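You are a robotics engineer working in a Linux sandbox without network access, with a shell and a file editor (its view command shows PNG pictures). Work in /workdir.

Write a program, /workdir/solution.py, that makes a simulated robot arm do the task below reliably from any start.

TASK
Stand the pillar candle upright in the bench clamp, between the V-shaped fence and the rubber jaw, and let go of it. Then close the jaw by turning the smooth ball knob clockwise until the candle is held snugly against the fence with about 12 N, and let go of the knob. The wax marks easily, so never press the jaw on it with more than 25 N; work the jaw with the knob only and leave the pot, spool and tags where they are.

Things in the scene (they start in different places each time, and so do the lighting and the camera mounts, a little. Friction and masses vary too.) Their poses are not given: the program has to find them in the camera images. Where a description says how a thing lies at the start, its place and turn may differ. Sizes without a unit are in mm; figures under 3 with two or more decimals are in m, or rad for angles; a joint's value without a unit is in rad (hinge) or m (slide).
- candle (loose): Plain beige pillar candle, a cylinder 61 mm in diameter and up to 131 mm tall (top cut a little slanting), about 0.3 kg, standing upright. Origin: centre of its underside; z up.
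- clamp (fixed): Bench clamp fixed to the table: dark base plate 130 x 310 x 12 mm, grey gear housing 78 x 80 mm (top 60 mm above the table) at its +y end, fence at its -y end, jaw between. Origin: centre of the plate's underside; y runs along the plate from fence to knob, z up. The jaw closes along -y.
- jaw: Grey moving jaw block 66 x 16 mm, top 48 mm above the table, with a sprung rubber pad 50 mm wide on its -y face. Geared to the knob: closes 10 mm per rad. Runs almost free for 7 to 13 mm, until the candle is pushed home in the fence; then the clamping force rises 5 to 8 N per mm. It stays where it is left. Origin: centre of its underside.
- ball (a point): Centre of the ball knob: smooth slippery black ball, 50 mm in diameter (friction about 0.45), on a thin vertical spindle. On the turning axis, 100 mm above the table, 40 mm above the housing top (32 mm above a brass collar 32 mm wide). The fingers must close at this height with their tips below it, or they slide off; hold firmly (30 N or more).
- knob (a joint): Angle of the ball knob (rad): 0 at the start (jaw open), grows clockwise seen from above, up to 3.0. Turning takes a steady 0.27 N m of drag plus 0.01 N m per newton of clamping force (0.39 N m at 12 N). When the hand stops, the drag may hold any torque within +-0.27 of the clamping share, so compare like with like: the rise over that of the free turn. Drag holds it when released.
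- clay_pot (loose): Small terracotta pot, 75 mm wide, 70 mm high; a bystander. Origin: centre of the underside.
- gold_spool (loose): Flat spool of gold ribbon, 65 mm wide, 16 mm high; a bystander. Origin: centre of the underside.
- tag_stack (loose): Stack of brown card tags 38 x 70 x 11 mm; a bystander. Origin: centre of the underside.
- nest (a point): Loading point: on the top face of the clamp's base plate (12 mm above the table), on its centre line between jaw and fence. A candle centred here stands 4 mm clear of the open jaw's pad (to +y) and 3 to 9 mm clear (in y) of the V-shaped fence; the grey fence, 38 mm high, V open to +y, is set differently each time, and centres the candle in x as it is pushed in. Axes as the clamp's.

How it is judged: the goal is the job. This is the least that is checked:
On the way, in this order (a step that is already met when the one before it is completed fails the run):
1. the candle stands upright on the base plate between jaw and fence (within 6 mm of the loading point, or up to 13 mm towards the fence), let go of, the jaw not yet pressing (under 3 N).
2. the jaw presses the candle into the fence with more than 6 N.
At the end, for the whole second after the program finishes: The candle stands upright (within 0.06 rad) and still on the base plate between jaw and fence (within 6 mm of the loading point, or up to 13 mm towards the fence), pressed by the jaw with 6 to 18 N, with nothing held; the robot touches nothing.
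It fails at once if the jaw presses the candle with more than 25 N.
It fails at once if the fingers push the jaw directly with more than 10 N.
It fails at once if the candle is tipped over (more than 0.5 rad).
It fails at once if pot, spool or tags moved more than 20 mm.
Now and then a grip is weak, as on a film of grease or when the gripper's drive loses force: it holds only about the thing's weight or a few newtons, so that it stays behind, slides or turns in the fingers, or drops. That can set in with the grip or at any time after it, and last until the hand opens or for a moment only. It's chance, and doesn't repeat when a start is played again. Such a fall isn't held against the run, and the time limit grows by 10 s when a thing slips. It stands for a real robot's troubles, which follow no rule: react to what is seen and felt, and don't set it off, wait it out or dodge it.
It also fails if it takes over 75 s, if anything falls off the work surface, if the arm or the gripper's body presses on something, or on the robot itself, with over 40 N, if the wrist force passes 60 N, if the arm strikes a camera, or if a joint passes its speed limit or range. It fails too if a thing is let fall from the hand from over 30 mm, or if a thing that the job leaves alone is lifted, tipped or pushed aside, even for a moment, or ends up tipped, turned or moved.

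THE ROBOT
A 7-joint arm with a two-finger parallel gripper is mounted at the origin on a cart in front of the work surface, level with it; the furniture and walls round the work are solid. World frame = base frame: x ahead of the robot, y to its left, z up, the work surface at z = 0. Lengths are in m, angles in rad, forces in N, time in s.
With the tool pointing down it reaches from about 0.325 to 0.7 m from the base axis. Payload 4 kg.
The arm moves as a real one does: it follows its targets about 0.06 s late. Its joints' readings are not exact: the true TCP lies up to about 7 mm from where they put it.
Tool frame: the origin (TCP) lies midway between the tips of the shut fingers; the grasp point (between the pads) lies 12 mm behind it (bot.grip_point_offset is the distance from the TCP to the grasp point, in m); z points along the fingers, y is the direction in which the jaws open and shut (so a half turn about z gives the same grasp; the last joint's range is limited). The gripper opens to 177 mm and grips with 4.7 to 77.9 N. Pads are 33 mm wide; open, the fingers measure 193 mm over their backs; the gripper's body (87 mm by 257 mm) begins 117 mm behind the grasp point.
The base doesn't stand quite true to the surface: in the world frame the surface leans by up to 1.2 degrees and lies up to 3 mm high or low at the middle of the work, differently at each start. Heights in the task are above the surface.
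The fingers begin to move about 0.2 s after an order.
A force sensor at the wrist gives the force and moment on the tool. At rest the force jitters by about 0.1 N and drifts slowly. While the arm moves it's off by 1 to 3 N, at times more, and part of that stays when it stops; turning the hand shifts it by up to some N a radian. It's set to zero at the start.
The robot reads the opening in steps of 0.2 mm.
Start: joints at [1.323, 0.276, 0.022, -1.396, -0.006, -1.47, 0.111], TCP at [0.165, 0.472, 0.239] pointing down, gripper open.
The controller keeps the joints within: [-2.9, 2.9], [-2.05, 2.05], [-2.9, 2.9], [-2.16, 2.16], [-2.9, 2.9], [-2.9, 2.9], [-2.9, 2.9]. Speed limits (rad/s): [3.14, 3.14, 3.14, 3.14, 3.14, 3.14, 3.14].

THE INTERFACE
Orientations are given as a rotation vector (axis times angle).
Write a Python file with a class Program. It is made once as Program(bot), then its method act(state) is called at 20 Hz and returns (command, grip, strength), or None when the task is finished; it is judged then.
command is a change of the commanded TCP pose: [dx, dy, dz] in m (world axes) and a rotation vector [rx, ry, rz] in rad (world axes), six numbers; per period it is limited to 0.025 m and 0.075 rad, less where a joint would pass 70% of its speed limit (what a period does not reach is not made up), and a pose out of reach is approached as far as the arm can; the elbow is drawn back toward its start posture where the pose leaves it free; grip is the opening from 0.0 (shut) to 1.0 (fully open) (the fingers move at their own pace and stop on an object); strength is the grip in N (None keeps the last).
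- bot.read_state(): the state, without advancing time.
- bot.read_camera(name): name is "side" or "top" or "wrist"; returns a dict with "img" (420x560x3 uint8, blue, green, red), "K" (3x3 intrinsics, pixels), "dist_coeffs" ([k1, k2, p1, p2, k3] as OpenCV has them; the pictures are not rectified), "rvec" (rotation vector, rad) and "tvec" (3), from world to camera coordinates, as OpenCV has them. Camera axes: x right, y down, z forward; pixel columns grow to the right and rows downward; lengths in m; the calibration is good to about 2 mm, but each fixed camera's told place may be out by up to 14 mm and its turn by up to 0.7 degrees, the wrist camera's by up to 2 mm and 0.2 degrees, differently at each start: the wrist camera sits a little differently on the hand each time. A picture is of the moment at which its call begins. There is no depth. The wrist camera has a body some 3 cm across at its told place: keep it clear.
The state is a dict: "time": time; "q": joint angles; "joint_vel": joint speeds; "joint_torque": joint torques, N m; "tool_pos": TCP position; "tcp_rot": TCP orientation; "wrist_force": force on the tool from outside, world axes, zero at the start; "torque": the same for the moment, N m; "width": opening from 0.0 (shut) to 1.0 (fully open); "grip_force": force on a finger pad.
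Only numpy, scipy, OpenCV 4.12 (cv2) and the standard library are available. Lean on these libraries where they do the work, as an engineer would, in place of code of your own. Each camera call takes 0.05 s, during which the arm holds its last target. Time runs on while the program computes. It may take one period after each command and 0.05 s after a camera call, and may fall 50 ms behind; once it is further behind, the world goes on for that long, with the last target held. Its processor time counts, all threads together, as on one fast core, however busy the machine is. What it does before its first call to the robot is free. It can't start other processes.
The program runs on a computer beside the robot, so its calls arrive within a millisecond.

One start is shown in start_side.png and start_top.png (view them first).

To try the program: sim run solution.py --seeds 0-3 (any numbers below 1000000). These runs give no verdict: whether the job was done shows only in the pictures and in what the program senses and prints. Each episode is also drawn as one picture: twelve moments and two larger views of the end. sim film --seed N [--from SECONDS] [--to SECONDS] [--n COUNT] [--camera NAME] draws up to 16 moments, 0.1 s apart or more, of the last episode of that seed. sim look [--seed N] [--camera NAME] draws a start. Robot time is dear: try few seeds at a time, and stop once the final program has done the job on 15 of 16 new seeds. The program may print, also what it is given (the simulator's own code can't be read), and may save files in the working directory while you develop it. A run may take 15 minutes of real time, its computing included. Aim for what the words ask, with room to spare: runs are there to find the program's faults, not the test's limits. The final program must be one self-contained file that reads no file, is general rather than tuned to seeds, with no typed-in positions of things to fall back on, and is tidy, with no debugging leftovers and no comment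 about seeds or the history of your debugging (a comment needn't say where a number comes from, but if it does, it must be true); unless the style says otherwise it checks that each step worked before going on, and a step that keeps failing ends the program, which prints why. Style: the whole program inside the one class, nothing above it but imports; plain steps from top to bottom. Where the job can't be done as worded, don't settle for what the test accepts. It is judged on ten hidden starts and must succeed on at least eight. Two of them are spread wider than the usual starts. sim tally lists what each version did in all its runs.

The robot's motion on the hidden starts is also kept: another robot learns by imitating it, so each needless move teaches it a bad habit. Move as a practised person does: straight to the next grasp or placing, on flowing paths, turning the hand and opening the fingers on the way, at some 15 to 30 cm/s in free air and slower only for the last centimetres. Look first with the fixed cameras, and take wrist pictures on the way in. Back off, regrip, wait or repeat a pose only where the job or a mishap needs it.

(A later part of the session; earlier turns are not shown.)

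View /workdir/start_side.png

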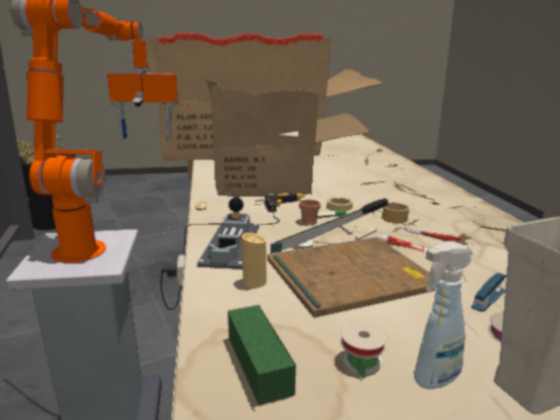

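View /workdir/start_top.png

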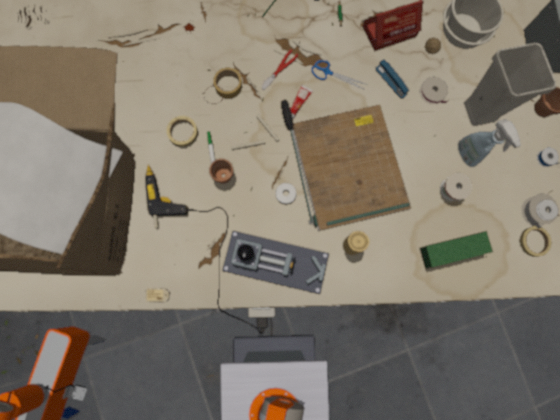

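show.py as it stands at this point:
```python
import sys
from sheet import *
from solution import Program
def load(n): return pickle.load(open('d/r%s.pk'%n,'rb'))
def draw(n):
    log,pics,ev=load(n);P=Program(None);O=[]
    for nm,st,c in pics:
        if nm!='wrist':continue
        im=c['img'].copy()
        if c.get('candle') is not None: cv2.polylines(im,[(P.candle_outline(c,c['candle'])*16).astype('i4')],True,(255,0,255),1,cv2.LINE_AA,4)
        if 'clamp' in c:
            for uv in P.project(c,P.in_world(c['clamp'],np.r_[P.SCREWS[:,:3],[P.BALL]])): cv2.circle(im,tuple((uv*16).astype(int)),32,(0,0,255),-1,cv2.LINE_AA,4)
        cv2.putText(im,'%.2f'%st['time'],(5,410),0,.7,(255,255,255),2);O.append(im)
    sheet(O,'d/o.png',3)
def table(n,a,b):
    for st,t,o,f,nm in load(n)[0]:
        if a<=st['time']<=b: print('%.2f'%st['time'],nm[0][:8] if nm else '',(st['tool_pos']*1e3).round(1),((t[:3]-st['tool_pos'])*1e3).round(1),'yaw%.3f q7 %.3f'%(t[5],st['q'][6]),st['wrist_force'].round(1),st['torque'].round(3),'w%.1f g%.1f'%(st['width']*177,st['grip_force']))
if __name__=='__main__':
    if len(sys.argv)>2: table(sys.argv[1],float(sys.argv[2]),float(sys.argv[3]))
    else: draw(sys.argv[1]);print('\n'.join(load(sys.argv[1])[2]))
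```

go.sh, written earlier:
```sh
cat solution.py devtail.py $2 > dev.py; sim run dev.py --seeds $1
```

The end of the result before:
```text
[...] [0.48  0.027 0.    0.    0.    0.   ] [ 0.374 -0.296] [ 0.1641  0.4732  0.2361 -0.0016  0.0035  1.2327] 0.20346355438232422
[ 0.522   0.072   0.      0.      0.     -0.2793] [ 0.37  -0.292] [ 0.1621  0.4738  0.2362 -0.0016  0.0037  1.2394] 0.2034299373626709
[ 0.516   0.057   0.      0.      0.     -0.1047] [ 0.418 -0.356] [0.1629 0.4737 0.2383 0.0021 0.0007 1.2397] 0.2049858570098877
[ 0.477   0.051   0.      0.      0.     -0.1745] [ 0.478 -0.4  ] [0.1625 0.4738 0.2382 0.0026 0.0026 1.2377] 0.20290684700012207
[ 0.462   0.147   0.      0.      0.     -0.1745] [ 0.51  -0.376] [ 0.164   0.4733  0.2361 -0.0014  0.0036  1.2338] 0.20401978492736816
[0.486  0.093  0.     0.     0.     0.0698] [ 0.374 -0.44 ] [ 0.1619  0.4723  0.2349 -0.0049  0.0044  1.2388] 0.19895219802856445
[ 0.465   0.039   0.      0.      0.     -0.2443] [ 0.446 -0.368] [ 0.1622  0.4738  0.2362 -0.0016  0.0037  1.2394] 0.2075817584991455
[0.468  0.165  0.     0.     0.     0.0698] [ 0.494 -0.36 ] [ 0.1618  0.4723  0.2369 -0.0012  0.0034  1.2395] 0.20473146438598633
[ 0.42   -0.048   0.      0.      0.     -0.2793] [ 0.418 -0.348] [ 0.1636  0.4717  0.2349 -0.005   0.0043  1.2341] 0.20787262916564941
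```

```bash
cd /workdir; bash go.sh 0; python3 show.py 0; python3 show.py 0 4 30
```

View /workdir/d/o.png

```text
seed 0: ran (19.82 s, 0.17 s of it while the program computed)
  peaks (forces smoothed over 0.04 s; joint_speed as a share of its limit): {'wrist_N': 5.1, 'joint_speed': 0.23}
  printed:
    The candle slips in the fingers; setting it down.
    nest err mm [ 124.5 -292.    -9.2] False
    The candle is not in the clamp; taking it again.
    The candle slips in the fingers; setting it down.
    nest err mm [ 125.1 -291.3   -9.1] False
    The candle is not in the clamp; taking it again.
    The candle slips in the fingers; setting it down.
    nest err mm [ 126.  -291.3   -9.1] False
    The candle is not in the clamp; taking it again.
    The candle slips in the fingers; setting it down.
    nest err mm [ 127.  -291.6   -8.9] False
    The candle is not in the clamp; taking it again.
    Stopped at 18.5 s: could not stand the candle in the clamp
    saved 0
seed 0 drawn, picture: /workdir/pics/film_16_0.png
1 run
2.52 clamp True [ 0.4969  0.0251 -0.0011  0.0139 -0.0007 -0.2824] 20ms
4.37 candle [ 0.5081 -0.3789 -0.0051  0.0245 -0.0004  0.1247  0.1108 -0.115 ] q1.00 31ms
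5.77 candle [ 0.5076 -0.3781 -0.0051  0.0192 -0.0024  0.1247  0.1245 -0.0941] q0.99 24ms
5.77   hold [-0.0001  0.0006 -0.0855] [0.0054 0.0005] w0.0604
6.12 candle [ 0.5054 -0.3763  0.0103  0.0193 -0.0016  0.1247  0.1245 -0.0941] q0.99 17ms
6.12   hold [-0.0018  0.0013 -0.092 ] [0.0057 0.0018] w0.0604
7.67 clamp False [ 0.4969  0.0251 -0.0011  0.0139 -0.0007 -0.2824] 0ms
7.67 candle [ 0.5093 -0.3789 -0.0039  0.0285 -0.0005  0.1251  0.1653 -0.0982] q1.00 28ms
8.02 candle [ 0.5095 -0.3788 -0.0036  0.029   0.0007  0.1247  0.1349 -0.1006] q1.00 16ms
9.37 candle [ 0.5087 -0.3787 -0.0045  0.0259 -0.002   0.1243  0.1322 -0.1036] q1.00 16ms
9.37   hold [-0.0003  0.0016 -0.0885] [0.0151 0.0029] w0.0604
9.72 candle [ 0.5059 -0.3744  0.0061  0.0311  0.0028  0.1243  0.1322 -0.1036] q1.00 15ms
9.72   hold [-0.0026  0.0024 -0.0956] [0.0155 0.0042] w0.0604
11.27 clamp False [ 0.4969  0.0251 -0.0011  0.0139 -0.0007 -0.2824] 0ms
11.27 candle [ 0.5101 -0.3784 -0.0038  0.0273 -0.0005  0.1248  0.1529 -0.0898] q1.00 28ms
11.62 candle [ 0.5103 -0.3782 -0.0033  0.0287  0.0003  0.1245  0.1494 -0.0913] q1.00 16ms
12.97 candle [ 0.5098 -0.3774 -0.0044  0.0147 -0.003   0.1243  0.135  -0.0981] q0.99 20ms
12.97   hold [-0.001   0.0004 -0.0886] [0.0027 0.0031] w0.0604
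13.32 candle [ 0.5068 -0.3735  0.0061  0.0193  0.0026  0.1243  0.135  -0.0981] q0.99 15ms
13.32   hold [-0.003   0.001  -0.0954] [0.0029 0.0037] w0.0604
14.87 clamp False [ 0.4969  0.0251 -0.0011  0.0139 -0.0007 -0.2824] 3ms
14.87 candle [ 0.5109 -0.3786 -0.0038  0.0271 -0.      0.1247  0.1396 -0.1022] q1.00 24ms
15.22 candle [ 0.5112 -0.3785 -0.0035  0.0279  0.0006  0.1246  0.1385 -0.1045] q1.00 16ms
16.57 candle [ 0.5107 -0.3777 -0.0043  0.0144 -0.0033  0.1244  0.136  -0.0999] q1.00 16ms
16.57   hold [-0.0011  0.0003 -0.0885] [0.0025 0.0029] w0.0604
16.92 candle [ 0.5064 -0.3751  0.006   0.0188  0.0041  0.1244  0.136  -0.0999] q0.99 11ms
16.92   hold [-0.0033  0.0004 -0.0954] [0.0029 0.0043] w0.0604
18.47 clamp False [ 0.4969  0.0251 -0.0011  0.0139 -0.0007 -0.2824] 3ms
18.47 candle [ 0.5118 -0.3792 -0.0036  0.027   0.0002  0.1246  0.1503 -0.0984] q1.00 24ms
4.02 grasp_ca [ 497.3 -322.3  195.3] [  0.8 -19.5  -6.8] yaw-0.286 q7 -0.284 [-0.1  0.8  0.4] [-0.07  -0.021  0.001] w105.0 g0.0
4.07 grasp_ca [ 498.  -333.   193.9] [  0.8 -17.6  -6.6] yaw-0.285 q7 -0.296 [ 0.7 -1.8  1.3] [-0.089 -0.026 -0.007] w105.0 g0.0
4.12 grasp_ca [ 498.6 -343.1  192.7] [  0.9 -15.4  -6.4] yaw-0.285 q7 -0.307 [ 1.5 -2.3 -0.3] [-0.105 -0.036 -0.005] w105.0 g0.0
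4.17 grasp_ca [ 498.9 -352.6  191.6] [  1.3 -12.8  -6.7] yaw-0.284 q7 -0.316 [ 0.5 -3.  -0.6] [-0.085 -0.033  0.001] w105.0 g0.0
4.22 grasp_ca [ 499.1 -361.1  190.5] [  1.6 -10.1  -8. ] yaw-0.283 q7 -0.324 [ 0.6 -2.9  0.7] [-0.146 -0.001 -0.018] w105.0 g0.0
4.27 grasp_ca [ 500.  -367.8  189.1] [ 1.2 -8.  -9.7] yaw-0.283 q7 -0.330 [ 1.  -2.2  0.3] [-0.117 -0.029 -0.001] w105.0 g0.0
4.32 grasp_ca [ 500.6 -373.6  186.9] [  0.8  -5.6 -11.1] yaw-0.283 q7 -0.335 [ 0.7 -1.5 -0.1] [-0.158 -0.032 -0.003] w105.0 g0.0
4.37 grasp_ca [ 500.8 -377.6  183.7] [  1.1  -3.8 -11.9] yaw-0.282 q7 -0.339 [-0.4 -1.1 -0.8] [-0.154 -0.028 -0.003] w105.0 g0.0
4.47 grasp_ca [ 501.  -380.2  178.6] [  1.5  -2.  -10.9] yaw-0.282 q7 -0.343 [ 0.5  0.2 -0.1] [-0.036 -0.022 -0.012] w105.0 g0.0
4.52 grasp_ca [ 502.8 -380.5  176.6] [  0.6  -1.5 -12.9] yaw-0.282 q7 -0.343 [-0.5 -0.1 -0.9] [-0.019  0.095 -0.015] w105.0 g0.0
4.57 grasp_ca [ 506.7 -381.9  173.2] [ -2.4   0.1 -13.5] yaw-0.282 q7 -0.343 [ 1.3 -0.3 -0.9] [-0.071 -0.02  -0.016] w105.0 g0.0
4.62 grasp_ca [ 508.6 -381.8  169.2] [ -3.2   0.2 -13.3] yaw-0.282 q7 -0.342 [ 0.1 -1.  -0.4] [-0.068  0.017 -0.002] w105.0 g0.0
4.67 grasp_ca [ 509.4 -381.1  164.8] [ -3.   -0.3 -13.1] yaw-0.282 q7 -0.339 [ 0.6 -1.5 -1.3] [-0.036 -0.024 -0.001] w105.0 g0.0
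4.72 grasp_ca [ 510.  -380.9  160.5] [ -2.8  -0.2 -14.1] yaw-0.282 q7 -0.336 [ 0.1 -1.2 -0.1] [-0.06  -0.018 -0.001] w105.0 g0.0
4.77 grasp_ca [ 510.7 -380.9  155.9] [ -2.9  -0.1 -15.3] yaw-0.282 q7 -0.334 [-0.6 -2.1  0.3] [-0.067 -0.024 -0.016] w105.0 g0.0
4.82 grasp_ca [ 511.3 -380.9  150.6] [ -3.3   0.1 -16. ] yaw-0.282 q7 -0.332 [ 0.8 -1.  -0.6] [-0.077 -0.03  -0.011] w105.0 g0.0
4.87 grasp_ca [ 511.6 -380.8  144.6] [ -3.6   0.  -15.8] yaw-0.282 q7 -0.330 [ 1.1 -1.4 -0.1] [-0.079 -0.033 -0.003] w105.0 g0.0
4.92 grasp_ca [ 511.5 -380.7  138.4] [ -3.5  -0.  -15.3] yaw-0.282 q7 -0.329 [ 1.2 -0.6 -0.2] [-0.056 -0.042 -0.014] w105.0 g0.0
4.97 grasp_ca [ 511.2 -380.6  132.3] [ -3.2   0.  -15.3] yaw-0.282 q7 -0.328 [ 0.8 -0.7  0. ] [-0.062 -0.014 -0.006] w105.0 g0.0
5.02 grasp_ca [ 511.  -380.8  126.5] [ -3.    0.2 -15.7] yaw-0.282 q7 -0.328 [ 1.2 -1.4 -0.7] [-0.057 -0.005 -0.002] w105.0 g0.0
5.07 grasp_ca [ 510.9 -380.8  120.5] [ -2.9   0.4 -15.8] yaw-0.282 q7 -0.327 [ 0.8 -1.6 -2. ] [-0.069 -0.02  -0.004] w105.0 g0.0
5.12 grasp_ca [ 510.8 -380.8  114.3] [ -3.    0.5 -15.6] yaw-0.282 q7 -0.326 [-0.8 -0.6 -1.1] [-0.069 -0.011 -0.01 ] w105.0 g0.0
5.17 grasp_ca [ 510.7 -380.7  108.1] [ -3.4   0.5 -15.2] yaw-0.282 q7 -0.326 [-0.4 -2.7 -1.9] [-0.075 -0.032 -0.01 ] w105.0 g0.0
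5.22 grasp_ca [ 510.4 -380.6  102. ] [ -3.8   0.5 -14.4] yaw-0.282 q7 -0.325 [ 1.9 -1.9 -0.3] [-0.067 -0.04  -0.01 ] w105.0 g0.0
5.27 grasp_ca [ 509.9 -380.4   96.2] [ -3.9   0.4 -12.8] yaw-0.282 q7 -0.325 [ 1.4 -2.2 -0.7] [-0.069 -0.03  -0.01 ] w105.0 g0.0
5.32 grasp_ca [ 509.1 -380.2   90.9] [ -3.7   0.4 -10.4] yaw-0.282 q7 -0.325 [ 1.  -0.8 -2.5] [-0.062 -0.021 -0.01 ] w105.0 g0.0
5.37 grasp_ca [ 508.3 -380.1   86.6] [-3.1  0.2 -7.2] yaw-0.282 q7 -0.324 [-0.  -0.6 -0.8] [-0.054 -0.011 -0.   ] w105.0 g0.0
5.42 grasp_ca [ 507.7 -379.9   83.8] [-2.5  0.1 -4.3] yaw-0.282 q7 -0.324 [-0.1 -0.2 -2.2] [-0.069  0.008 -0.008] w105.0 g0.0
5.47 grasp_ca [ 507.5 -380.    82.6] [-2.2  0.1 -3.1] yaw-0.282 q7 -0.323 [-0.1 -0.7 -0.6] [-0.054  0.004 -0.013] w105.0 g0.0
5.52 grasp_ca [ 507.5 -380.1   82. ] [-2.3  0.3 -2.6] yaw-0.282 q7 -0.321 [ 0.2 -1.2 -0.2] [-0.083 -0.027 -0.012] w100.6 g0.0
5.57 grasp_ca [ 507.6 -380.1   81.6] [-2.3  0.3 -2.2] yaw-0.282 q7 -0.320 [ 0.3 -1.1 -0.2] [-0.072 -0.028 -0.017] w92.7 g0.0
5.62 grasp_ca [ 507.6 -380.    81.2] [-2.3  0.2 -1.8] yaw-0.282 q7 -0.318 [ 0.1 -0.4 -0.3] [-0.06  -0.026 -0.007] w83.3 g0.0
5.67 grasp_ca [ 507.4 -380.    80.7] [-2.2  0.1 -1.3] yaw-0.282 q7 -0.317 [ 0.8 -0.7 -0.1] [-0.066 -0.039 -0.006] w73.6 g0.0
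5.72 grasp_ca [ 507.4 -379.9   80.4] [-2.2  0.  -0.9] yaw-0.282 q7 -0.316 [ 0.8 -1.1 -0.8] [-0.08  -0.039 -0.013] w63.7 g0.0
5.77 carry_to [ 507.2 -380.    80.4] [-2.   0.2 -0.2] yaw-0.282 q7 -0.314 [ 0.5 -0.9 -1.8] [-0.115 -0.026 -0.005] w60.4 g20.0
5.87 carry_to [ 507.2 -379.6   80.5] [-2.  -0.2  1.8] yaw-0.282 q7 -0.313 [ 0.4 -0.8 -4. ] [-0.067  0.016 -0.004] w60.4 g20.0
5.92 carry_to [ 507.7 -379.5   81.2] [-2.4 -0.3  4.3] yaw-0.282 q7 -0.311 [ 1.  -1.  -3.9] [-0.064 -0.035 -0.013] w60.4 g20.0
5.97 carry_to [ 507.3 -379.3   82.9] [-2.1 -0.5  6.9] yaw-0.282 q7 -0.310 [ 2.2 -1.2 -3.3] [-0.165 -0.151 -0.006] w60.4 g20.0
6.02 carry_to [ 505.8 -378.4   85.7] [-0.6 -1.4  9.2] yaw-0.282 q7 -0.308 [ 0.1 -0.  -4.5] [-0.049  0.014  0.005] w60.4 g20.0
6.07 carry_to [ 504.7 -377.8   90.4] [ 0.5 -2.  10.3] yaw-0.282 q7 -0.306 [-0.9  1.5 -3.3] [ 0.094  0.171 -0.009] w60.4 g20.0
6.12 carry_to [ 505.3 -378.3   96.2] [-0.  -1.5  8. ] yaw-0.282 q7 -0.304 [-0.1 -0.2 -4.2] [-0.075 -0.013 -0.003] w60.4 g20.0
6.22 carry_to [ 507.8 -380.5  105.2] [-2.6  0.7  0.7] yaw-0.282 q7 -0.302 [ 0.2 -2.5 -2.8] [-0.139 -0.003 -0.017] w60.4 g20.0
6.27 carry_to [ 508.4 -380.5  107.1] [-3.2  0.7 -1.2] yaw-0.282 q7 -0.301 [-0.  -1.3 -4.2] [-0.096 -0.092  0.003] w60.4 g20.0
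6.32 carry_to [ 508.  -380.1  109.1] [-2.8  0.2 -4. ] yaw-0.282 q7 -0.300 [-0.3 -0.7 -2.1] [-0.022 -0.005 -0.004] w60.4 g20.0
6.37 carry_to [ 507.6 -380.   109.6] [-2.4  0.2 -6.9] yaw-0.282 q7 -0.298 [ 0.2 -0.6 -3.4] [-0.076 -0.002 -0.006] w60.4 g20.0
6.42 carry_to [ 507.5 -379.9  109.3] [ -2.3   0.  -10. ] yaw-0.282 q7 -0.298 [ 0.  -0.4 -4.2] [-0.058  0.01  -0.011] w60.4 g20.0
6.47 carry_to [ 508.  -380.2  108.6] [ -2.7   0.3 -13.3] yaw-0.282 q7 -0.297 [-0.5 -0.7 -2.2] [-0.021  0.04  -0.008] w60.4 g20.0
6.52 carry_to [ 508.9 -380.8  106.2] [ -3.6   0.9 -15.2] yaw-0.282 q7 -0.296 [-0.8 -1.7 -4.4] [-0.076 -0.015 -0.015] w60.4 g20.0
6.57 carry_to [ 509.5 -381.2  103. ] [ -4.3   1.3 -16.2] yaw-0.282 q7 -0.296 [-0.6 -1.6 -3. ] [-0.073 -0.036 -0.01 ] w60.4 g20.0
6.62 carry_to [ 509.7 -381.3   98.7] [ -4.5   1.5 -15.4] yaw-0.282 q7 -0.295 [ 0.2 -0.3 -3.3] [-0.069 -0.025 -0.006] w60.4 g20.0
6.67 carry_to [ 509.5 -381.1   93.8] [ -4.3   1.3 -13.1] yaw-0.282 q7 -0.295 [ 2.  -0.8 -4.1] [-0.063 -0.038 -0.005] w60.4 g20.0
6.72 carry_to [ 509.  -380.6   89.4] [-3.7  0.8 -9.9] yaw-0.282 q7 -0.294 [ 1.2 -1.2 -3.4] [-0.04   0.007 -0.   ] w60.4 g20.0
6.77 carry_to [ 508.5 -380.3   86.1] [-3.3  0.5 -7.4] yaw-0.282 q7 -0.293 [ 0.1 -0.9 -5.1] [-0.061  0.02  -0.012] w60.4 g20.0
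6.82 carry_to [ 508.2 -380.2   84.2] [-3.   0.4 -5.9] yaw-0.282 q7 -0.293 [ 0.3 -0.7 -4.5] [-0.05   0.013 -0.016] w60.4 g20.0
6.87 carry_to [ 508.2 -380.3   83.3] [-2.9  0.4 -4.9] yaw-0.282 q7 -0.292 [ 0.3 -0.2 -3.5] [-0.051 -0.009 -0.008] w60.4 g20.0
6.92 let_go_o [ 508.2 -380.3   82.9] [-2.9  0.5 -4.5] yaw-0.282 q7 -0.291 [-0.  -0.4 -3.4] [-0.068 -0.023 -0.006] w60.4 g20.0
6.97 let_go_o [ 508.1 -380.3   82.6] [-2.9  0.5 -4.2] yaw-0.282 q7 -0.290 [ 0.2 -0.5 -3.4] [-0.055 -0.009 -0.003] w60.4 g20.0
7.02 let_go_o [ 508.1 -380.3   82.3] [-2.9  0.5 -3.9] yaw-0.282 q7 -0.289 [ 0.2 -0.6 -3.6] [-0.069 -0.015 -0.004] w60.4 g20.0
7.07 let_go_o [ 508.  -380.2   82. ] [-2.7  0.4 -3.6] yaw-0.282 q7 -0.288 [ 0.1 -0.5 -3.5] [-0.052 -0.001 -0.005] w60.4 g20.0
7.12 let_go_o [ 507.9 -380.2   81.8] [-2.7  0.3 -3.4] yaw-0.282 q7 -0.287 [ 0.2 -0.2 -3.4] [-0.051 -0.016 -0.004] w60.4 g20.0
7.17 let_go_o [ 508.  -380.4   81.9] [-2.7  0.5 -3.5] yaw-0.282 q7 -0.287 [0.4 0.2 0.7] [-0.044 -0.017 -0.009] w64.6 g0.0
7.22 let_go_o [ 508.1 -380.6   81.7] [-2.8  0.8 -1.7] yaw-0.282 q7 -0.286 [ 0.4 -0.1 -0.6] [-0.073 -0.027 -0.004] w72.7 g0.0
7.27 let_go_o [ 508.  -380.5   81.5] [-2.8  0.7  2.8] yaw-0.282 q7 -0.285 [ 0.2  0.  -0.8] [-0.041 -0.02  -0.013] w81.9 g0.0
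7.32 let_go_o [ 507.9 -380.4   81.6] [-2.7  0.6  9.3] yaw-0.282 q7 -0.284 [ 2.1 -1.2 -1.1] [-0.169 -0.148 -0.007] w90.1 g0.0
7.37 let_go_o [ 506.  -378.8   83.6] [-0.8 -1.  15.5] yaw-0.282 q7 -0.283 [ 0.8 -0.1 -2.5] [-0.041 -0.009 -0.004] w93.3 g0.0
7.42 let_go_o [ 504.8 -378.    89.9] [ 0.5 -1.9 18.5] yaw-0.282 q7 -0.281 [-1.1  0.1 -1.2] [-0.058  0.001 -0.009] w94.4 g0.0
7.47 let_go_o [ 505.  -378.4   98.7] [ 0.2 -1.5 19.6] yaw-0.282 q7 -0.280 [-0.5  0.8 -1. ] [-0.072 -0.033 -0.006] w94.7 g0.0
7.52 let_go_o [ 505.8 -379.   108.4] [-0.6 -0.9 19.8] yaw-0.282 q7 -0.278 [ 0.7 -0.6 -0.9] [-0.07  -0.026 -0.013] w94.9 g0.0
7.57 let_go_o [ 506.7 -379.5  118.5] [-1.5 -0.3 19.1] yaw-0.282 q7 -0.277 [ 0.9  0.  -1.9] [-0.066 -0.031 -0.009] w94.9 g0.0
7.62 let_go_o [ 507.2 -379.9  128.6] [-1.9  0.  17.2] yaw-0.282 q7 -0.275 [ 0.4 -0.7 -1.2] [-0.064 -0.033 -0.017] w94.9 g0.0
7.67 grasp_ca [ 507.3 -380.   138.1] [-1.9  0.1 15.4] yaw-0.282 q7 -0.273 [-0.9 -0.2 -1.3] [-0.061 -0.021 -0.009] w94.9 g0.0
7.77 grasp_ca [ 507.6 -380.4  149.2] [-1.8  0.3 11.8] yaw-0.282 q7 -0.272 [ 0.3 -0.5 -1.4] [-0.117 -0.047 -0.017] w94.9 g0.0
7.82 grasp_ca [ 506.6 -379.1  153.8] [-0.2 -1.2 12.7] yaw-0.282 q7 -0.270 [ 0.7  0.6 -2.6] [-0.047 -0.017 -0.01 ] w94.9 g0.0
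7.87 grasp_ca [ 506.4 -378.9  161.4] [ 0.8 -1.7  8.6] yaw-0.282 q7 -0.269 [0.5 0.  1.1] [-0.042  0.012 -0.003] w94.9 g0.0
7.92 grasp_ca [ 507.5 -379.8  167.7] [ 0.4 -1.1  4.8] yaw-0.282 q7 -0.267 [0.1 1.5 1.7] [-0.081 -0.028 -0.001] w94.9 g0.0
7.97 grasp_ca [ 508.7 -380.4  171.8] [-0.1 -0.7  2. ] yaw-0.282 q7 -0.266 [ 0.2 -0.6  0.4] [-0.081 -0.022 -0.002] w94.9 g0.0
8.02 grasp_ca [ 510.  -380.9  174.8] [-1.  -0.4 -1.6] yaw-0.282 q7 -0.264 [ 0.2 -1.2 -0.5] [-0.058 -0.034 -0.01 ] w94.9 g0.0
8.12 grasp_ca [ 511.8 -381.8  177.1] [-2.6  0.5 -6.7] yaw-0.282 q7 -0.263 [ 0.6 -0.5 -0.2] [-0.075 -0.031 -0.01 ] w94.9 g0.0
8.17 grasp_ca [ 511.8 -381.6  177.1] [ -2.6   0.4 -10.9] yaw-0.282 q7 -0.262 [ 0.3 -0.4 -0.5] [-0.062 -0.031  0.002] w94.9 g0.0
8.22 grasp_ca [ 512.2 -381.9  176.4] [ -3.    0.8 -14.5] yaw-0.282 q7 -0.262 [-0.3 -0.   1.5] [-0.048 -0.004 -0.007] w94.9 g0.0
8.27 grasp_ca [ 512.8 -382.3  173. ] [ -3.5   1.2 -15.1] yaw-0.282 q7 -0.262 [ 0.9 -0.7 -0.7] [-0.068 -0.019  0.002] w94.9 g0.0
8.32 grasp_ca [ 512.9 -382.1  168.9] [ -3.6   1.1 -15.5] yaw-0.282 q7 -0.262 [ 0.1 -1.1  0. ] [-0.048 -0.017 -0.006] w94.9 g0.0
8.37 grasp_ca [ 512.8 -381.9  164.5] [ -3.5   1.  -16.4] yaw-0.282 q7 -0.261 [-0.1 -2.1 -0.4] [-0.063 -0.022 -0.018] w94.9 g0.0
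8.42 grasp_ca [ 512.8 -381.7  159.4] [ -3.4   0.9 -17.3] yaw-0.282 q7 -0.261 [-0.2 -1.   0.7] [-0.075 -0.006 -0.008] w94.9 g0.0
8.47 grasp_ca [ 512.7 -381.5  153.6] [ -3.3   0.8 -17.6] yaw-0.282 q7 -0.261 [-0.5 -1.1 -0.2] [-0.069 -0.024 -0.013] w94.9 g0.0
8.52 grasp_ca [ 512.6 -381.2  147.2] [ -3.2   0.6 -16.9] yaw-0.282 q7 -0.261 [-0.5  0.3 -0.2] [-0.079 -0.01  -0.005] w94.9 g0.0
8.57 grasp_ca [ 512.5 -381.   140.6] [ -3.1   0.4 -16.1] yaw-0.282 q7 -0.261 [ 1.3 -1.3 -1.8] [-0.064 -0.032 -0.009] w94.9 g0.0
8.62 grasp_ca [ 512.4 -380.7  134.4] [ -3.    0.3 -15.9] yaw-0.282 q7 -0.261 [ 0.7 -2.3 -1.4] [-0.08  -0.016 -0.002] w94.9 g0.0
8.67 grasp_ca [ 512.5 -380.6  128.3] [ -3.1   0.2 -16.1] yaw-0.282 q7 -0.261 [ 0.5 -1.6 -1.6] [-0.056 -0.006 -0.004] w94.9 g0.0
8.72 grasp_ca [ 512.6 -380.4  122.2] [ -3.2   0.1 -16. ] yaw-0.282 q7 -0.261 [ 0.8 -1.1  1.1] [-0.077 -0.035 -0.008] w94.9 g0.0
8.77 grasp_ca [ 512.6 -380.2  115.8] [ -3.4   0.  -15.6] yaw-0.282 q7 -0.261 [ 2.2 -0.7 -0.8] [-0.075 -0.012 -0.014] w94.9 g0.0
8.82 grasp_ca [ 512.5 -380.1  109.6] [ -3.9  -0.1 -15.2] yaw-0.282 q7 -0.261 [ 0.6  0.1 -1.8] [-0.042 -0.04   0.   ] w94.9 g0.0
8.87 grasp_ca [ 512.1 -380.2  103.5] [ -4.3   0.1 -14.4] yaw-0.282 q7 -0.261 [-0.3 -0.7 -1.8] [-0.079 -0.038 -0.001] w94.9 g0.0
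< truncated lines 142-206 >
... [ -2.5   1.  -16.2] yaw-0.282 q7 -0.242 [ 0.9 -0.1 -0.7] [-0.059 -0.016 -0.017] w94.9 g0.0
12.37 grasp_ca [ 512.7 -380.5  116.3] [ -2.7   0.9 -15.9] yaw-0.282 q7 -0.243 [ 0.4  0.2 -1.6] [-0.063 -0.02  -0.01 ] w94.9 g0.0
12.42 grasp_ca [ 512.8 -380.3  110.1] [ -3.2   0.9 -15.5] yaw-0.282 q7 -0.243 [-0.9  1.1 -0.4] [-0.071 -0.023 -0.016] w94.9 g0.0
12.47 grasp_ca [ 512.6 -380.   103.9] [ -3.7   0.9 -14.7] yaw-0.282 q7 -0.243 [-0.2  1.   0. ] [-0.07  -0.052 -0.009] w94.9 g0.0
12.52 grasp_ca [ 512.1 -379.7   98. ] [ -3.8   0.8 -13.1] yaw-0.282 q7 -0.244 [ 0.1  1.  -1. ] [-0.074 -0.031 -0.014] w94.9 g0.0
12.57 grasp_ca [ 511.4 -379.3   92.6] [ -3.6   0.6 -10.6] yaw-0.282 q7 -0.244 [ 0.3  1.6 -0.8] [-0.055 -0.031 -0.014] w94.9 g0.0
12.62 grasp_ca [ 510.7 -379.    88.2] [-3.1  0.3 -7.3] yaw-0.282 q7 -0.245 [-0.3 -0.1 -0.3] [-0.062 -0.008 -0.012] w94.9 g0.0
12.67 grasp_ca [ 510.2 -378.8   85.3] [-2.5  0.1 -4.4] yaw-0.282 q7 -0.245 [-0.4 -0.9 -1.7] [-0.053 -0.008 -0.008] w94.9 g0.0
12.72 grasp_ca [ 510.  -378.8   84.1] [-2.3  0.  -3.2] yaw-0.282 q7 -0.245 [ 0.1 -0.7 -1.3] [-0.052  0.    -0.008] w94.9 g0.0
12.77 grasp_ca [ 510.2 -378.9   84.2] [-2.5  0.2 -3.3] yaw-0.282 q7 -0.245 [ 0.5 -0.4 -0. ] [-0.045 -0.044 -0.012] w90.7 g0.0
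12.82 grasp_ca [ 510.2 -378.9   84.1] [-2.6  0.2 -3.2] yaw-0.282 q7 -0.245 [ 0.5 -0.4 -0.7] [-0.046 -0.021 -0.008] w82.6 g0.0
12.87 grasp_ca [ 510.2 -378.9   84.1] [-2.6  0.2 -3.3] yaw-0.282 q7 -0.245 [ 0.6 -0.5 -0.2] [-0.051 -0.038 -0.01 ] w73.4 g0.0
12.92 grasp_ca [ 510.2 -379.1   84.1] [-2.5  0.4 -3.3] yaw-0.282 q7 -0.245 [-0.2 -3.5 -0.1] [-0.576  0.162 -0.015] w63.7 g0.6
12.97 carry_to [ 510.1 -379.1   84.2] [-2.4  0.4 -2.6] yaw-0.282 q7 -0.244 [ 0.2 -1.8  1.8] [-0.083  0.002 -0.011] w60.4 g20.0
13.07 carry_to [ 510.2 -379.1   84.2] [-2.5  0.4 -0.5] yaw-0.282 q7 -0.244 [ 0.6 -1.   0.8] [-0.136  0.032 -0.005] w60.4 g20.0
13.12 carry_to [ 510.1 -379.1   84.2] [-2.5  0.4  2.8] yaw-0.282 q7 -0.244 [ 0.9 -1.4  0.5] [-0.223 -0.035 -0.004] w60.4 g20.0
13.17 carry_to [ 509.3 -378.4   84.3] [-1.6 -0.3  7. ] yaw-0.282 q7 -0.244 [ 0.7 -1.1 -3.2] [-0.139 -0.137 -0.012] w60.4 g20.0
13.22 carry_to [ 507.7 -376.9   85.3] [-0.  -1.8 11.1] yaw-0.282 q7 -0.244 [-0.  -0.9 -5.2] [-0.072  0.01  -0.003] w60.4 g20.0
13.27 carry_to [ 506.7 -375.6   89.1] [ 1.  -3.1 13. ] yaw-0.282 q7 -0.244 [-2.   1.2 -4.9] [ 0.032  0.184 -0.005] w60.4 g20.0
13.32 carry_to [ 507.7 -375.7   95. ] [-0.  -3.1 10.6] yaw-0.282 q7 -0.244 [ 0.6 -0.9 -4.5] [-0.032 -0.034 -0.001] w60.4 g20.0
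13.42 carry_to [ 510.9 -378.4  104.8] [-3.2 -0.4  2.5] yaw-0.282 q7 -0.244 [ 0.6  0.1 -2.9] [-0.109  0.006 -0.004] w60.4 g20.0
13.47 carry_to [ 511.1 -378.5  107.2] [-3.4 -0.2  0.2] yaw-0.282 q7 -0.244 [-0.3 -0.2 -3.2] [-0.064 -0.036 -0.005] w60.4 g20.0
13.52 carry_to [ 510.4 -378.2  109.5] [-2.8 -0.5 -3. ] yaw-0.282 q7 -0.244 [-0.2  0.7 -2.5] [-0.031 -0.006 -0.005] w60.4 g20.0
13.57 carry_to [ 510.  -378.3  110.2] [-2.3 -0.5 -6.1] yaw-0.282 q7 -0.244 [ 0.  -0.3 -3.2] [-0.064  0.01  -0.005] w60.4 g20.0
13.62 carry_to [ 509.8 -378.3  110. ] [-2.1 -0.4 -9.2] yaw-0.282 q7 -0.244 [ 0.3 -0.4 -4.7] [-0.047  0.    -0.007] w60.4 g20.0
13.67 carry_to [ 510.3 -378.7  109.8] [ -2.6   0.  -13.1] yaw-0.282 q7 -0.244 [-0.  -0.1 -2.2] [ 0.016  0.084 -0.017] w60.4 g20.0
13.72 carry_to [ 511.7 -379.5  107.8] [ -4.    0.8 -15.4] yaw-0.282 q7 -0.244 [ 0.1  0.2 -3.9] [-0.063 -0.043 -0.015] w60.4 g20.0
13.77 carry_to [ 512.9 -380.   104.5] [ -5.3   1.3 -16.2] yaw-0.282 q7 -0.244 [ 0.1 -0.8 -1.4] [-0.067 -0.037 -0.007] w60.4 g20.0
13.82 carry_to [ 513.  -379.8   99.9] [ -5.3   1.1 -15.2] yaw-0.282 q7 -0.244 [-0.4 -1.9 -3.6] [-0.096 -0.023 -0.004] w60.4 g20.0
13.87 carry_to [ 512.3 -379.1   95. ] [ -4.6   0.4 -12.8] yaw-0.282 q7 -0.244 [-0.6 -0.2 -3.8] [-0.011  0.002 -0.003] w60.4 g20.0
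13.92 carry_to [ 511.5 -378.9   90.6] [-3.8  0.2 -9.7] yaw-0.282 q7 -0.244 [-0.6 -1.6 -4.7] [-0.06  -0.002 -0.011] w60.4 g20.0
13.97 carry_to [ 510.8 -379.    87.4] [-3.2  0.3 -7.2] yaw-0.282 q7 -0.244 [-0.8 -0.5 -3.3] [-0.056  0.02  -0.009] w60.4 g20.0
14.02 carry_to [ 510.5 -379.1   85.5] [-2.8  0.3 -5.7] yaw-0.282 q7 -0.244 [ 0.  -0.4 -4. ] [-0.052 -0.007 -0.009] w60.4 g20.0
14.07 carry_to [ 510.5 -379.3   84.7] [-2.8  0.5 -4.8] yaw-0.282 q7 -0.244 [ 0.5  0.  -3.5] [-0.066 -0.02  -0.006] w60.4 g20.0
14.12 let_go_o [ 510.5 -379.4   84.3] [-2.8  0.7 -4.4] yaw-0.282 q7 -0.244 [ 0.7 -0.4 -2.2] [ 0.037 -0.079 -0.011] w60.4 g20.0
14.17 let_go_o [ 510.6 -379.5   84.2] [-2.9  0.8 -4.4] yaw-0.282 q7 -0.244 [ 0.5 -0.1 -2.2] [ 0.029 -0.05  -0.02 ] w60.4 g20.0
14.22 let_go_o [ 510.6 -379.5   84.2] [-2.9  0.8 -4.4] yaw-0.282 q7 -0.244 [ 0.5 -0.3 -2. ] [ 0.046 -0.047 -0.01 ] w60.4 g20.0
14.27 let_go_o [ 510.6 -379.6   84.2] [-2.9  0.8 -4.4] yaw-0.282 q7 -0.244 [ 0.3 -0.4 -1.5] [ 0.06  -0.047 -0.014] w60.4 g20.0
14.32 let_go_o [ 510.6 -379.6   84.2] [-2.9  0.8 -4.4] yaw-0.282 q7 -0.244 [ 0.4 -0.1 -1. ] [ 0.065 -0.059 -0.01 ] w60.4 g20.0
14.37 let_go_o [ 510.6 -379.7   84.3] [-2.9  1.  -4.5] yaw-0.282 q7 -0.243 [ 0.3 -0.6 -0.3] [-0.074 -0.02  -0.005] w64.6 g0.0
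14.42 let_go_o [ 510.5 -379.7   84.2] [-2.9  0.9 -2.9] yaw-0.282 q7 -0.243 [ 0.6 -0.4 -0.3] [-0.065 -0.033 -0.003] w72.7 g0.0
14.47 let_go_o [ 510.5 -379.6   84.2] [-2.8  0.9  1.5] yaw-0.282 q7 -0.243 [ 0.4 -0.6 -0.3] [-0.068 -0.01  -0.003] w81.9 g0.0
14.52 let_go_o [ 510.3 -379.5   84.3] [-2.6  0.8  7.8] yaw-0.282 q7 -0.243 [ 1.8 -0.9 -0.7] [-0.159 -0.163 -0.011] w90.1 g0.0
14.57 let_go_o [ 508.3 -378.5   85.5] [-0.7 -0.2 14.6] yaw-0.282 q7 -0.243 [ 0.4 -1.1 -2. ] [-0.049  0.004 -0.003] w93.3 g0.0
14.62 let_go_o [ 507.  -378.1   90.5] [ 0.6 -0.6 18.8] yaw-0.282 q7 -0.243 [-0.3 -1.2 -2.4] [-0.073  0.01   0.004] w94.4 g0.0
14.67 let_go_o [ 507.1 -378.1   98.7] [ 0.6 -0.6 20.3] yaw-0.282 q7 -0.242 [-0.1 -0.8 -0.7] [-0.054 -0.015 -0.007] w94.7 g0.0
14.72 let_go_o [ 508.  -378.2  108.1] [-0.3 -0.5 20.6] yaw-0.282 q7 -0.242 [ 0.3 -1.7 -0.8] [-0.048 -0.033 -0.   ] w94.9 g0.0
14.77 let_go_o [ 508.9 -378.4  118. ] [-1.3 -0.3 19.9] yaw-0.282 q7 -0.242 [0.5 0.4 1.5] [-0.044 -0.033 -0.003] w94.9 g0.0
14.82 let_go_o [ 509.2 -378.5  127.9] [-1.6 -0.2 18.1] yaw-0.282 q7 -0.241 [-0.5  0.3  0.8] [-0.074 -0.022 -0.005] w94.9 g0.0
14.87 grasp_ca [ 509.4 -378.6  137.3] [-1.6 -0.2 16.4] yaw-0.282 q7 -0.240 [-0.4 -1.7 -1.9] [-0.079 -0.028 -0.012] w94.9 g0.0
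14.97 grasp_ca [ 509.9 -378.9  148.2] [-1.7 -0.2 12.9] yaw-0.282 q7 -0.240 [ 0.1 -0.9 -1. ] [-0.112 -0.049 -0.014] w94.9 g0.0
15.02 grasp_ca [ 509.  -377.7  152.9] [-0.3 -1.8 13.6] yaw-0.282 q7 -0.239 [-0.4 -1.5 -3.7] [-0.008 -0.027 -0.013] w94.9 g0.0
15.07 grasp_ca [ 508.8 -377.8  160.5] [ 0.4 -2.2  9.5] yaw-0.282 q7 -0.239 [-0.2  0.2  1.3] [-0.046 -0.002 -0.001] w94.9 g0.0
15.12 grasp_ca [ 509.5 -378.7  166.9] [ 0.3 -1.7  5.8] yaw-0.282 q7 -0.238 [ 0.2 -0.1  1.1] [-0.067 -0.01  -0.009] w94.9 g0.0
15.17 grasp_ca [ 510.7 -379.5  171.1] [-0.3 -1.3  2.8] yaw-0.282 q7 -0.238 [-0.5  0.3  0.1] [-0.081 -0.012 -0.007] w94.9 g0.0
15.22 grasp_ca [ 511.9 -380.1  174.2] [-1.2 -0.9 -0.9] yaw-0.282 q7 -0.237 [ 0.8 -0.5 -0.5] [-0.062 -0.032 -0.002] w94.9 g0.0
15.32 grasp_ca [ 513.6 -381.3  176.7] [-2.7  0.3 -6.3] yaw-0.282 q7 -0.237 [ 0.8 -1.2 -0.6] [-0.103 -0.054 -0.011] w94.9 g0.0
15.37 grasp_ca [ 513.5 -381.3  176.8] [ -2.6   0.3 -10.5] yaw-0.282 q7 -0.237 [ 0.6 -0.8 -0.8] [-0.072 -0.032 -0.015] w94.9 g0.0
15.42 grasp_ca [ 513.8 -381.5  176.2] [ -2.9   0.6 -14.2] yaw-0.282 q7 -0.237 [-0.1 -1.3  1.8] [-0.078  0.01  -0.008] w94.9 g0.0
15.47 grasp_ca [ 514.6 -381.5  173. ] [ -3.6   0.7 -15. ] yaw-0.282 q7 -0.237 [ 0.3 -0.5 -0.5] [-0.052 -0.017 -0.008] w94.9 g0.0
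15.52 grasp_ca [ 514.9 -381.5  169. ] [ -3.9   0.8 -15.4] yaw-0.282 q7 -0.237 [-0.3 -0.7 -0.1] [-0.052 -0.043 -0.005] w94.9 g0.0
15.57 grasp_ca [ 514.7 -381.6  164.5] [ -3.6   0.9 -16.3] yaw-0.282 q7 -0.237 [ 1.3 -1.1 -0.1] [-0.037 -0.039 -0.009] w94.9 g0.0
15.62 grasp_ca [ 514.2 -382.1  159.6] [ -3.1   1.5 -17.3] yaw-0.282 q7 -0.237 [ 2.6 -0.9  0.9] [-0.057 -0.039 -0.019] w94.9 g0.0
15.67 grasp_ca [ 513.7 -382.5  153.8] [ -2.6   2.  -17.6] yaw-0.282 q7 -0.237 [ 2.  -0.9 -0.7] [-0.078 -0.003 -0.002] w94.9 g0.0
15.72 grasp_ca [ 513.5 -382.3  147.4] [ -2.3   1.9 -17. ] yaw-0.282 q7 -0.237 [ 1.  -0.6  0.8] [-0.076 -0.021 -0.007] w94.9 g0.0
15.77 grasp_ca [ 513.4 -381.9  140.9] [ -2.3   1.6 -16.2] yaw-0.282 q7 -0.237 [ 1.  -0.7 -0.6] [-0.064 -0.014 -0.006] w94.9 g0.0
15.82 grasp_ca [ 513.4 -381.6  134.6] [ -2.2   1.3 -16. ] yaw-0.282 q7 -0.237 [ 0.8 -0.6 -0.4] [-0.061 -0.02  -0.009] w94.9 g0.0
15.87 grasp_ca [ 513.4 -381.3  128.6] [ -2.3   1.2 -16.2] yaw-0.282 q7 -0.238 [ 1.4  0.4 -1.1] [-0.051 -0.033 -0.013] w94.9 g0.0
15.92 grasp_ca [ 513.5 -381.2  122.4] [ -2.4   1.1 -16.1] yaw-0.282 q7 -0.238 [ 1.8  0.  -1.5] [-0.046 -0.023 -0.007] w94.9 g0.0
15.97 grasp_ca [ 513.6 -380.9  116.1] [ -2.7   1.  -15.8] yaw-0.282 q7 -0.238 [ 0.6  0.1 -1.2] [-0.062 -0.03  -0.008] w94.9 g0.0
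16.02 grasp_ca [ 513.6 -380.7  109.9] [ -3.1   1.  -15.4] yaw-0.282 q7 -0.238 [-0.1 -1.4 -0.5] [-0.068 -0.03  -0.002] w94.9 g0.0
16.07 grasp_ca [ 513.6 -380.4  103.8] [ -3.7   1.  -14.6] yaw-0.282 q7 -0.239 [ 1.5 -1.3 -0.1] [-0.058 -0.033 -0.005] w94.9 g0.0
16.12 grasp_ca [ 513.2 -380.1   97.8] [ -3.9   0.9 -13. ] yaw-0.282 q7 -0.239 [ 1.4 -0.6  0. ] [-0.062 -0.019 -0.011] w94.9 g0.0
16.17 grasp_ca [ 512.5 -379.7   92.5] [ -3.6   0.7 -10.6] yaw-0.282 q7 -0.240 [ 0.3 -1.2 -0.9] [-0.057 -0.029 -0.013] w94.9 g0.0
16.22 grasp_ca [ 511.8 -379.4   88.1] [-3.1  0.4 -7.3] yaw-0.282 q7 -0.240 [ 0.5 -1.  -1.3] [-0.053 -0.007  0.001] w94.9 g0.0
16.27 grasp_ca [ 511.2 -379.1   85.2] [-2.6  0.1 -4.4] yaw-0.282 q7 -0.241 [ 0.5 -1.1 -1.3] [-0.053 -0.003 -0.002] w94.9 g0.0
16.32 grasp_ca [ 511.  -379.1   84.1] [-2.4  0.1 -3.2] yaw-0.282 q7 -0.241 [ 0.1 -0.5 -1. ] [-0.055  0.006 -0.006] w94.9 g0.0
16.37 grasp_ca [ 511.2 -379.2   84.1] [-2.6  0.3 -3.3] yaw-0.282 q7 -0.241 [ 0.1 -1.3 -0.1] [-0.068 -0.017 -0.003] w90.7 g0.0
16.42 grasp_ca [ 511.2 -379.2   84.1] [-2.6  0.2 -3.2] yaw-0.282 q7 -0.241 [-0.1 -1.  -0.5] [-0.05   0.003 -0.01 ] w82.6 g0.0
16.47 grasp_ca [ 511.2 -379.2   84.1] [-2.6  0.2 -3.2] yaw-0.282 q7 -0.241 [ 0.1 -0.7 -0.3] [-0.065 -0.029 -0.003] w73.4 g0.0
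16.52 grasp_ca [ 511.2 -379.4   84.1] [-2.5  0.4 -3.3] yaw-0.282 q7 -0.241 [-0.6 -2.8  0.2] [-0.579  0.169 -0.007] w63.7 g0.6
16.57 carry_to [ 511.1 -379.4   84.2] [-2.4  0.4 -2.6] yaw-0.282 q7 -0.241 [ 0.  -0.7  1.3] [-0.041 -0.04  -0.015] w60.4 g20.0
16.67 carry_to [ 511.1 -379.4   84.2] [-2.5  0.4 -0.5] yaw-0.282 q7 -0.241 [ 0.  -0.8  0.6] [-0.169  0.043 -0.007] w60.4 g20.0
16.72 carry_to [ 511.1 -379.4   84.2] [-2.5  0.4  2.7] yaw-0.282 q7 -0.241 [ 0.5 -0.9  0.2] [-0.256 -0.036 -0.009] w60.4 g20.0
16.77 carry_to [ 510.3 -378.7   84.3] [-1.6 -0.2  6.9] yaw-0.282 q7 -0.241 [ 0.5 -0.9 -4.1] [-0.126 -0.129 -0.007] w60.4 g20.0
16.82 carry_to [ 508.5 -377.5   85.4] [ 0.1 -1.5 10.9] yaw-0.282 q7 -0.241 [ 1.   0.5 -4.7] [ 0.045 -0.048 -0.006] w60.4 g20.0
16.87 carry_to [ 507.2 -377.    89.2] [ 1.5 -1.9 12.9] yaw-0.282 q7 -0.241 [ 0.8 -1.3 -4.7] [-0.106  0.028 -0.013] w60.4 g20.0
16.92 carry_to [ 507.7 -377.3   95. ] [ 1.  -1.7 10.6] yaw-0.282 q7 -0.241 [ 0.3 -0.7 -5.5] [-0.085  0.005 -0.   ] w60.4 g20.0
17.02 carry_to [ 511.6 -378.5  104.7] [-3.  -0.5  2.6] yaw-0.282 q7 -0.241 [ 0.  -0.9 -2.6] [-0.096 -0.01  -0.008] w60.4 g20.0
17.07 carry_to [ 512.6 -378.1  107. ] [-4.  -0.9  0.3] yaw-0.282 q7 -0.241 [ 1.2 -1.3 -3.6] [-0.032 -0.13  -0.01 ] w60.4 g20.0
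17.12 carry_to [ 512.2 -377.8  109.4] [-3.5 -1.2 -2.9] yaw-0.282 q7 -0.241 [ 0.5  0.1 -1.7] [-0.025 -0.007 -0.016] w60.4 g20.0
17.17 carry_to [ 511.8 -378.1  110.1] [-3.1 -0.9 -6. ] yaw-0.282 q7 -0.241 [ 0.2 -0.6 -2.8] [-0.087 -0.018 -0.003] w60.4 g20.0
17.22 carry_to [ 511.5 -378.3  109.9] [-2.9 -0.7 -9.1] yaw-0.282 q7 -0.240 [ 0.2 -0.6 -4.6] [-0.069  0.02   0.003] w60.4 g20.0
17.27 carry_to [ 511.6 -378.5  109.7] [ -3.   -0.4 -13. ] yaw-0.282 q7 -0.240 [ 0.1 -0.7 -2.1] [-0.054  0.022 -0.006] w60.4 g20.0
17.32 carry_to [ 512.5 -379.   107.7] [ -3.9   0.  -15.3] yaw-0.282 q7 -0.240 [-0.1 -0.7 -3.4] [-0.086 -0.014 -0.008] w60.4 g20.0
17.37 carry_to [ 513.4 -379.2  104.4] [ -4.7   0.2 -16.1] yaw-0.282 q7 -0.240 [ 0.8 -0.8 -3.3] [-0.061 -0.064 -0.015] w60.4 g20.0
17.42 carry_to [ 513.8 -379.3   99.8] [ -5.1   0.3 -15.1] yaw-0.282 q7 -0.240 [ 0.  -0.4 -4.9] [-0.04  -0.037 -0.019] w60.4 g20.0
17.47 carry_to [ 513.7 -379.3   94.9] [ -5.    0.3 -12.8] yaw-0.282 q7 -0.240 [ 1.3 -0.6 -4.8] [-0.061 -0.045 -0.005] w60.4 g20.0
17.52 carry_to [ 513.  -379.4   90.6] [-4.3  0.5 -9.7] yaw-0.282 q7 -0.240 [ 0.8  0.6 -6. ] [-0.08  -0.017 -0.003] w60.4 g20.0
17.57 carry_to [ 512.2 -379.5   87.4] [-3.6  0.5 -7.2] yaw-0.282 q7 -0.240 [ 0.   1.3 -6.2] [-0.061  0.009 -0.008] w60.4 g20.0
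17.62 carry_to [ 511.7 -379.5   85.5] [-3.1  0.5 -5.7] yaw-0.282 q7 -0.240 [ 0.5  0.2 -4.7] [-0.063  0.01  -0.006] w60.4 g20.0
17.67 carry_to [ 511.5 -379.6   84.7] [-2.9  0.6 -4.9] yaw-0.282 q7 -0.240 [-0.3 -0.4 -4.1] [-0.064  0.01  -0.008] w60.4 g20.0
17.72 let_go_o [ 511.5 -379.8   84.3] [-2.9  0.8 -4.5] yaw-0.282 q7 -0.240 [-0.1  0.2 -2.5] [ 0.048 -0.074 -0.016] w60.4 g20.0
17.77 let_go_o [ 511.6 -379.9   84.2] [-3.   0.9 -4.4] yaw-0.282 q7 -0.240 [ 0.2 -0.1 -2.4] [ 0.049 -0.06  -0.008] w60.4 g20.0
17.82 let_go_o [ 511.6 -380.    84.2] [-2.9  1.  -4.4] yaw-0.282 q7 -0.240 [ 0.3 -0.1 -1.9] [ 0.078 -0.063 -0.002] w60.4 g20.0
17.87 let_go_o [ 511.6 -380.    84.2] [-2.9  1.  -4.4] yaw-0.282 q7 -0.240 [ 0.4  0.1 -1.5] [ 0.115 -0.08   0.001] w60.4 g20.0
17.92 let_go_o [ 511.6 -380.    84.2] [-2.9  1.  -4.4] yaw-0.282 q7 -0.240 [ 0.5  0.3 -0.9] [ 0.161 -0.111 -0.014] w60.4 g20.0
17.97 let_go_o [ 511.5 -380.2   84.2] [-2.8  1.2 -4.4] yaw-0.282 q7 -0.240 [ 0.3 -0.1  0. ] [-0.072 -0.021 -0.004] w64.6 g0.0
18.02 let_go_o [ 511.3 -380.3   84.2] [-2.7  1.3 -2.8] yaw-0.282 q7 -0.240 [ 0.1 -0.4 -0.4] [-0.064 -0.018 -0.009] w72.7 g0.0
18.07 let_go_o [ 511.3 -380.3   84.1] [-2.7  1.3  1.5] yaw-0.282 q7 -0.240 [ 0.4 -0.  -0.1] [-0.048 -0.026 -0.005] w81.9 g0.0
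18.12 let_go_o [ 510.9 -380.    84.3] [-2.2  1.1  7.8] yaw-0.282 q7 -0.240 [ 1.4 -0.7 -1. ] [-0.108 -0.118 -0.009] w90.1 g0.0
18.17 let_go_o [ 508.8 -378.9   85.6] [-0.2 -0.1 14.6] yaw-0.282 q7 -0.240 [ 0.3 -0.7 -3.3] [-0.043 -0.015 -0.017] w93.3 g0.0
18.22 let_go_o [ 507.7 -378.5   90.5] [ 1.  -0.4 18.8] yaw-0.282 q7 -0.240 [-1.1 -2.5 -2.5] [-0.083  0.016 -0.008] w94.4 g0.0
18.27 let_go_o [ 507.9 -378.5   98.7] [ 0.7 -0.5 20.4] yaw-0.282 q7 -0.240 [ 0.2 -1.4 -1.8] [-0.076 -0.02  -0.014] w94.7 g0.0
18.32 let_go_o [ 508.8 -378.5  108.1] [-0.2 -0.5 20.7] yaw-0.282 q7 -0.240 [ 0.4 -0.  -0.4] [-0.093 -0.018 -0.013] w94.9 g0.0
18.37 let_go_o [ 510.  -378.4  118. ] [-1.3 -0.6 19.9] yaw-0.282 q7 -0.240 [ 1.7 -1.1  1.5] [-0.086 -0.107 -0.002] w94.9 g0.0
18.42 let_go_o [ 510.3 -378.4  127.9] [-1.6 -0.6 18.1] yaw-0.282 q7 -0.240 [-1.1  0.1  1.1] [-0.07  -0.015 -0.004] w94.9 g0.0
18.47  [ 510.4 -378.5  137.2] [-1.8 -0.5  8.8] yaw-0.282 q7 -0.239 [ 0.5 -0.3 -1.2] [-0.063 -0.029 -0.013] w94.9 g0.0
```

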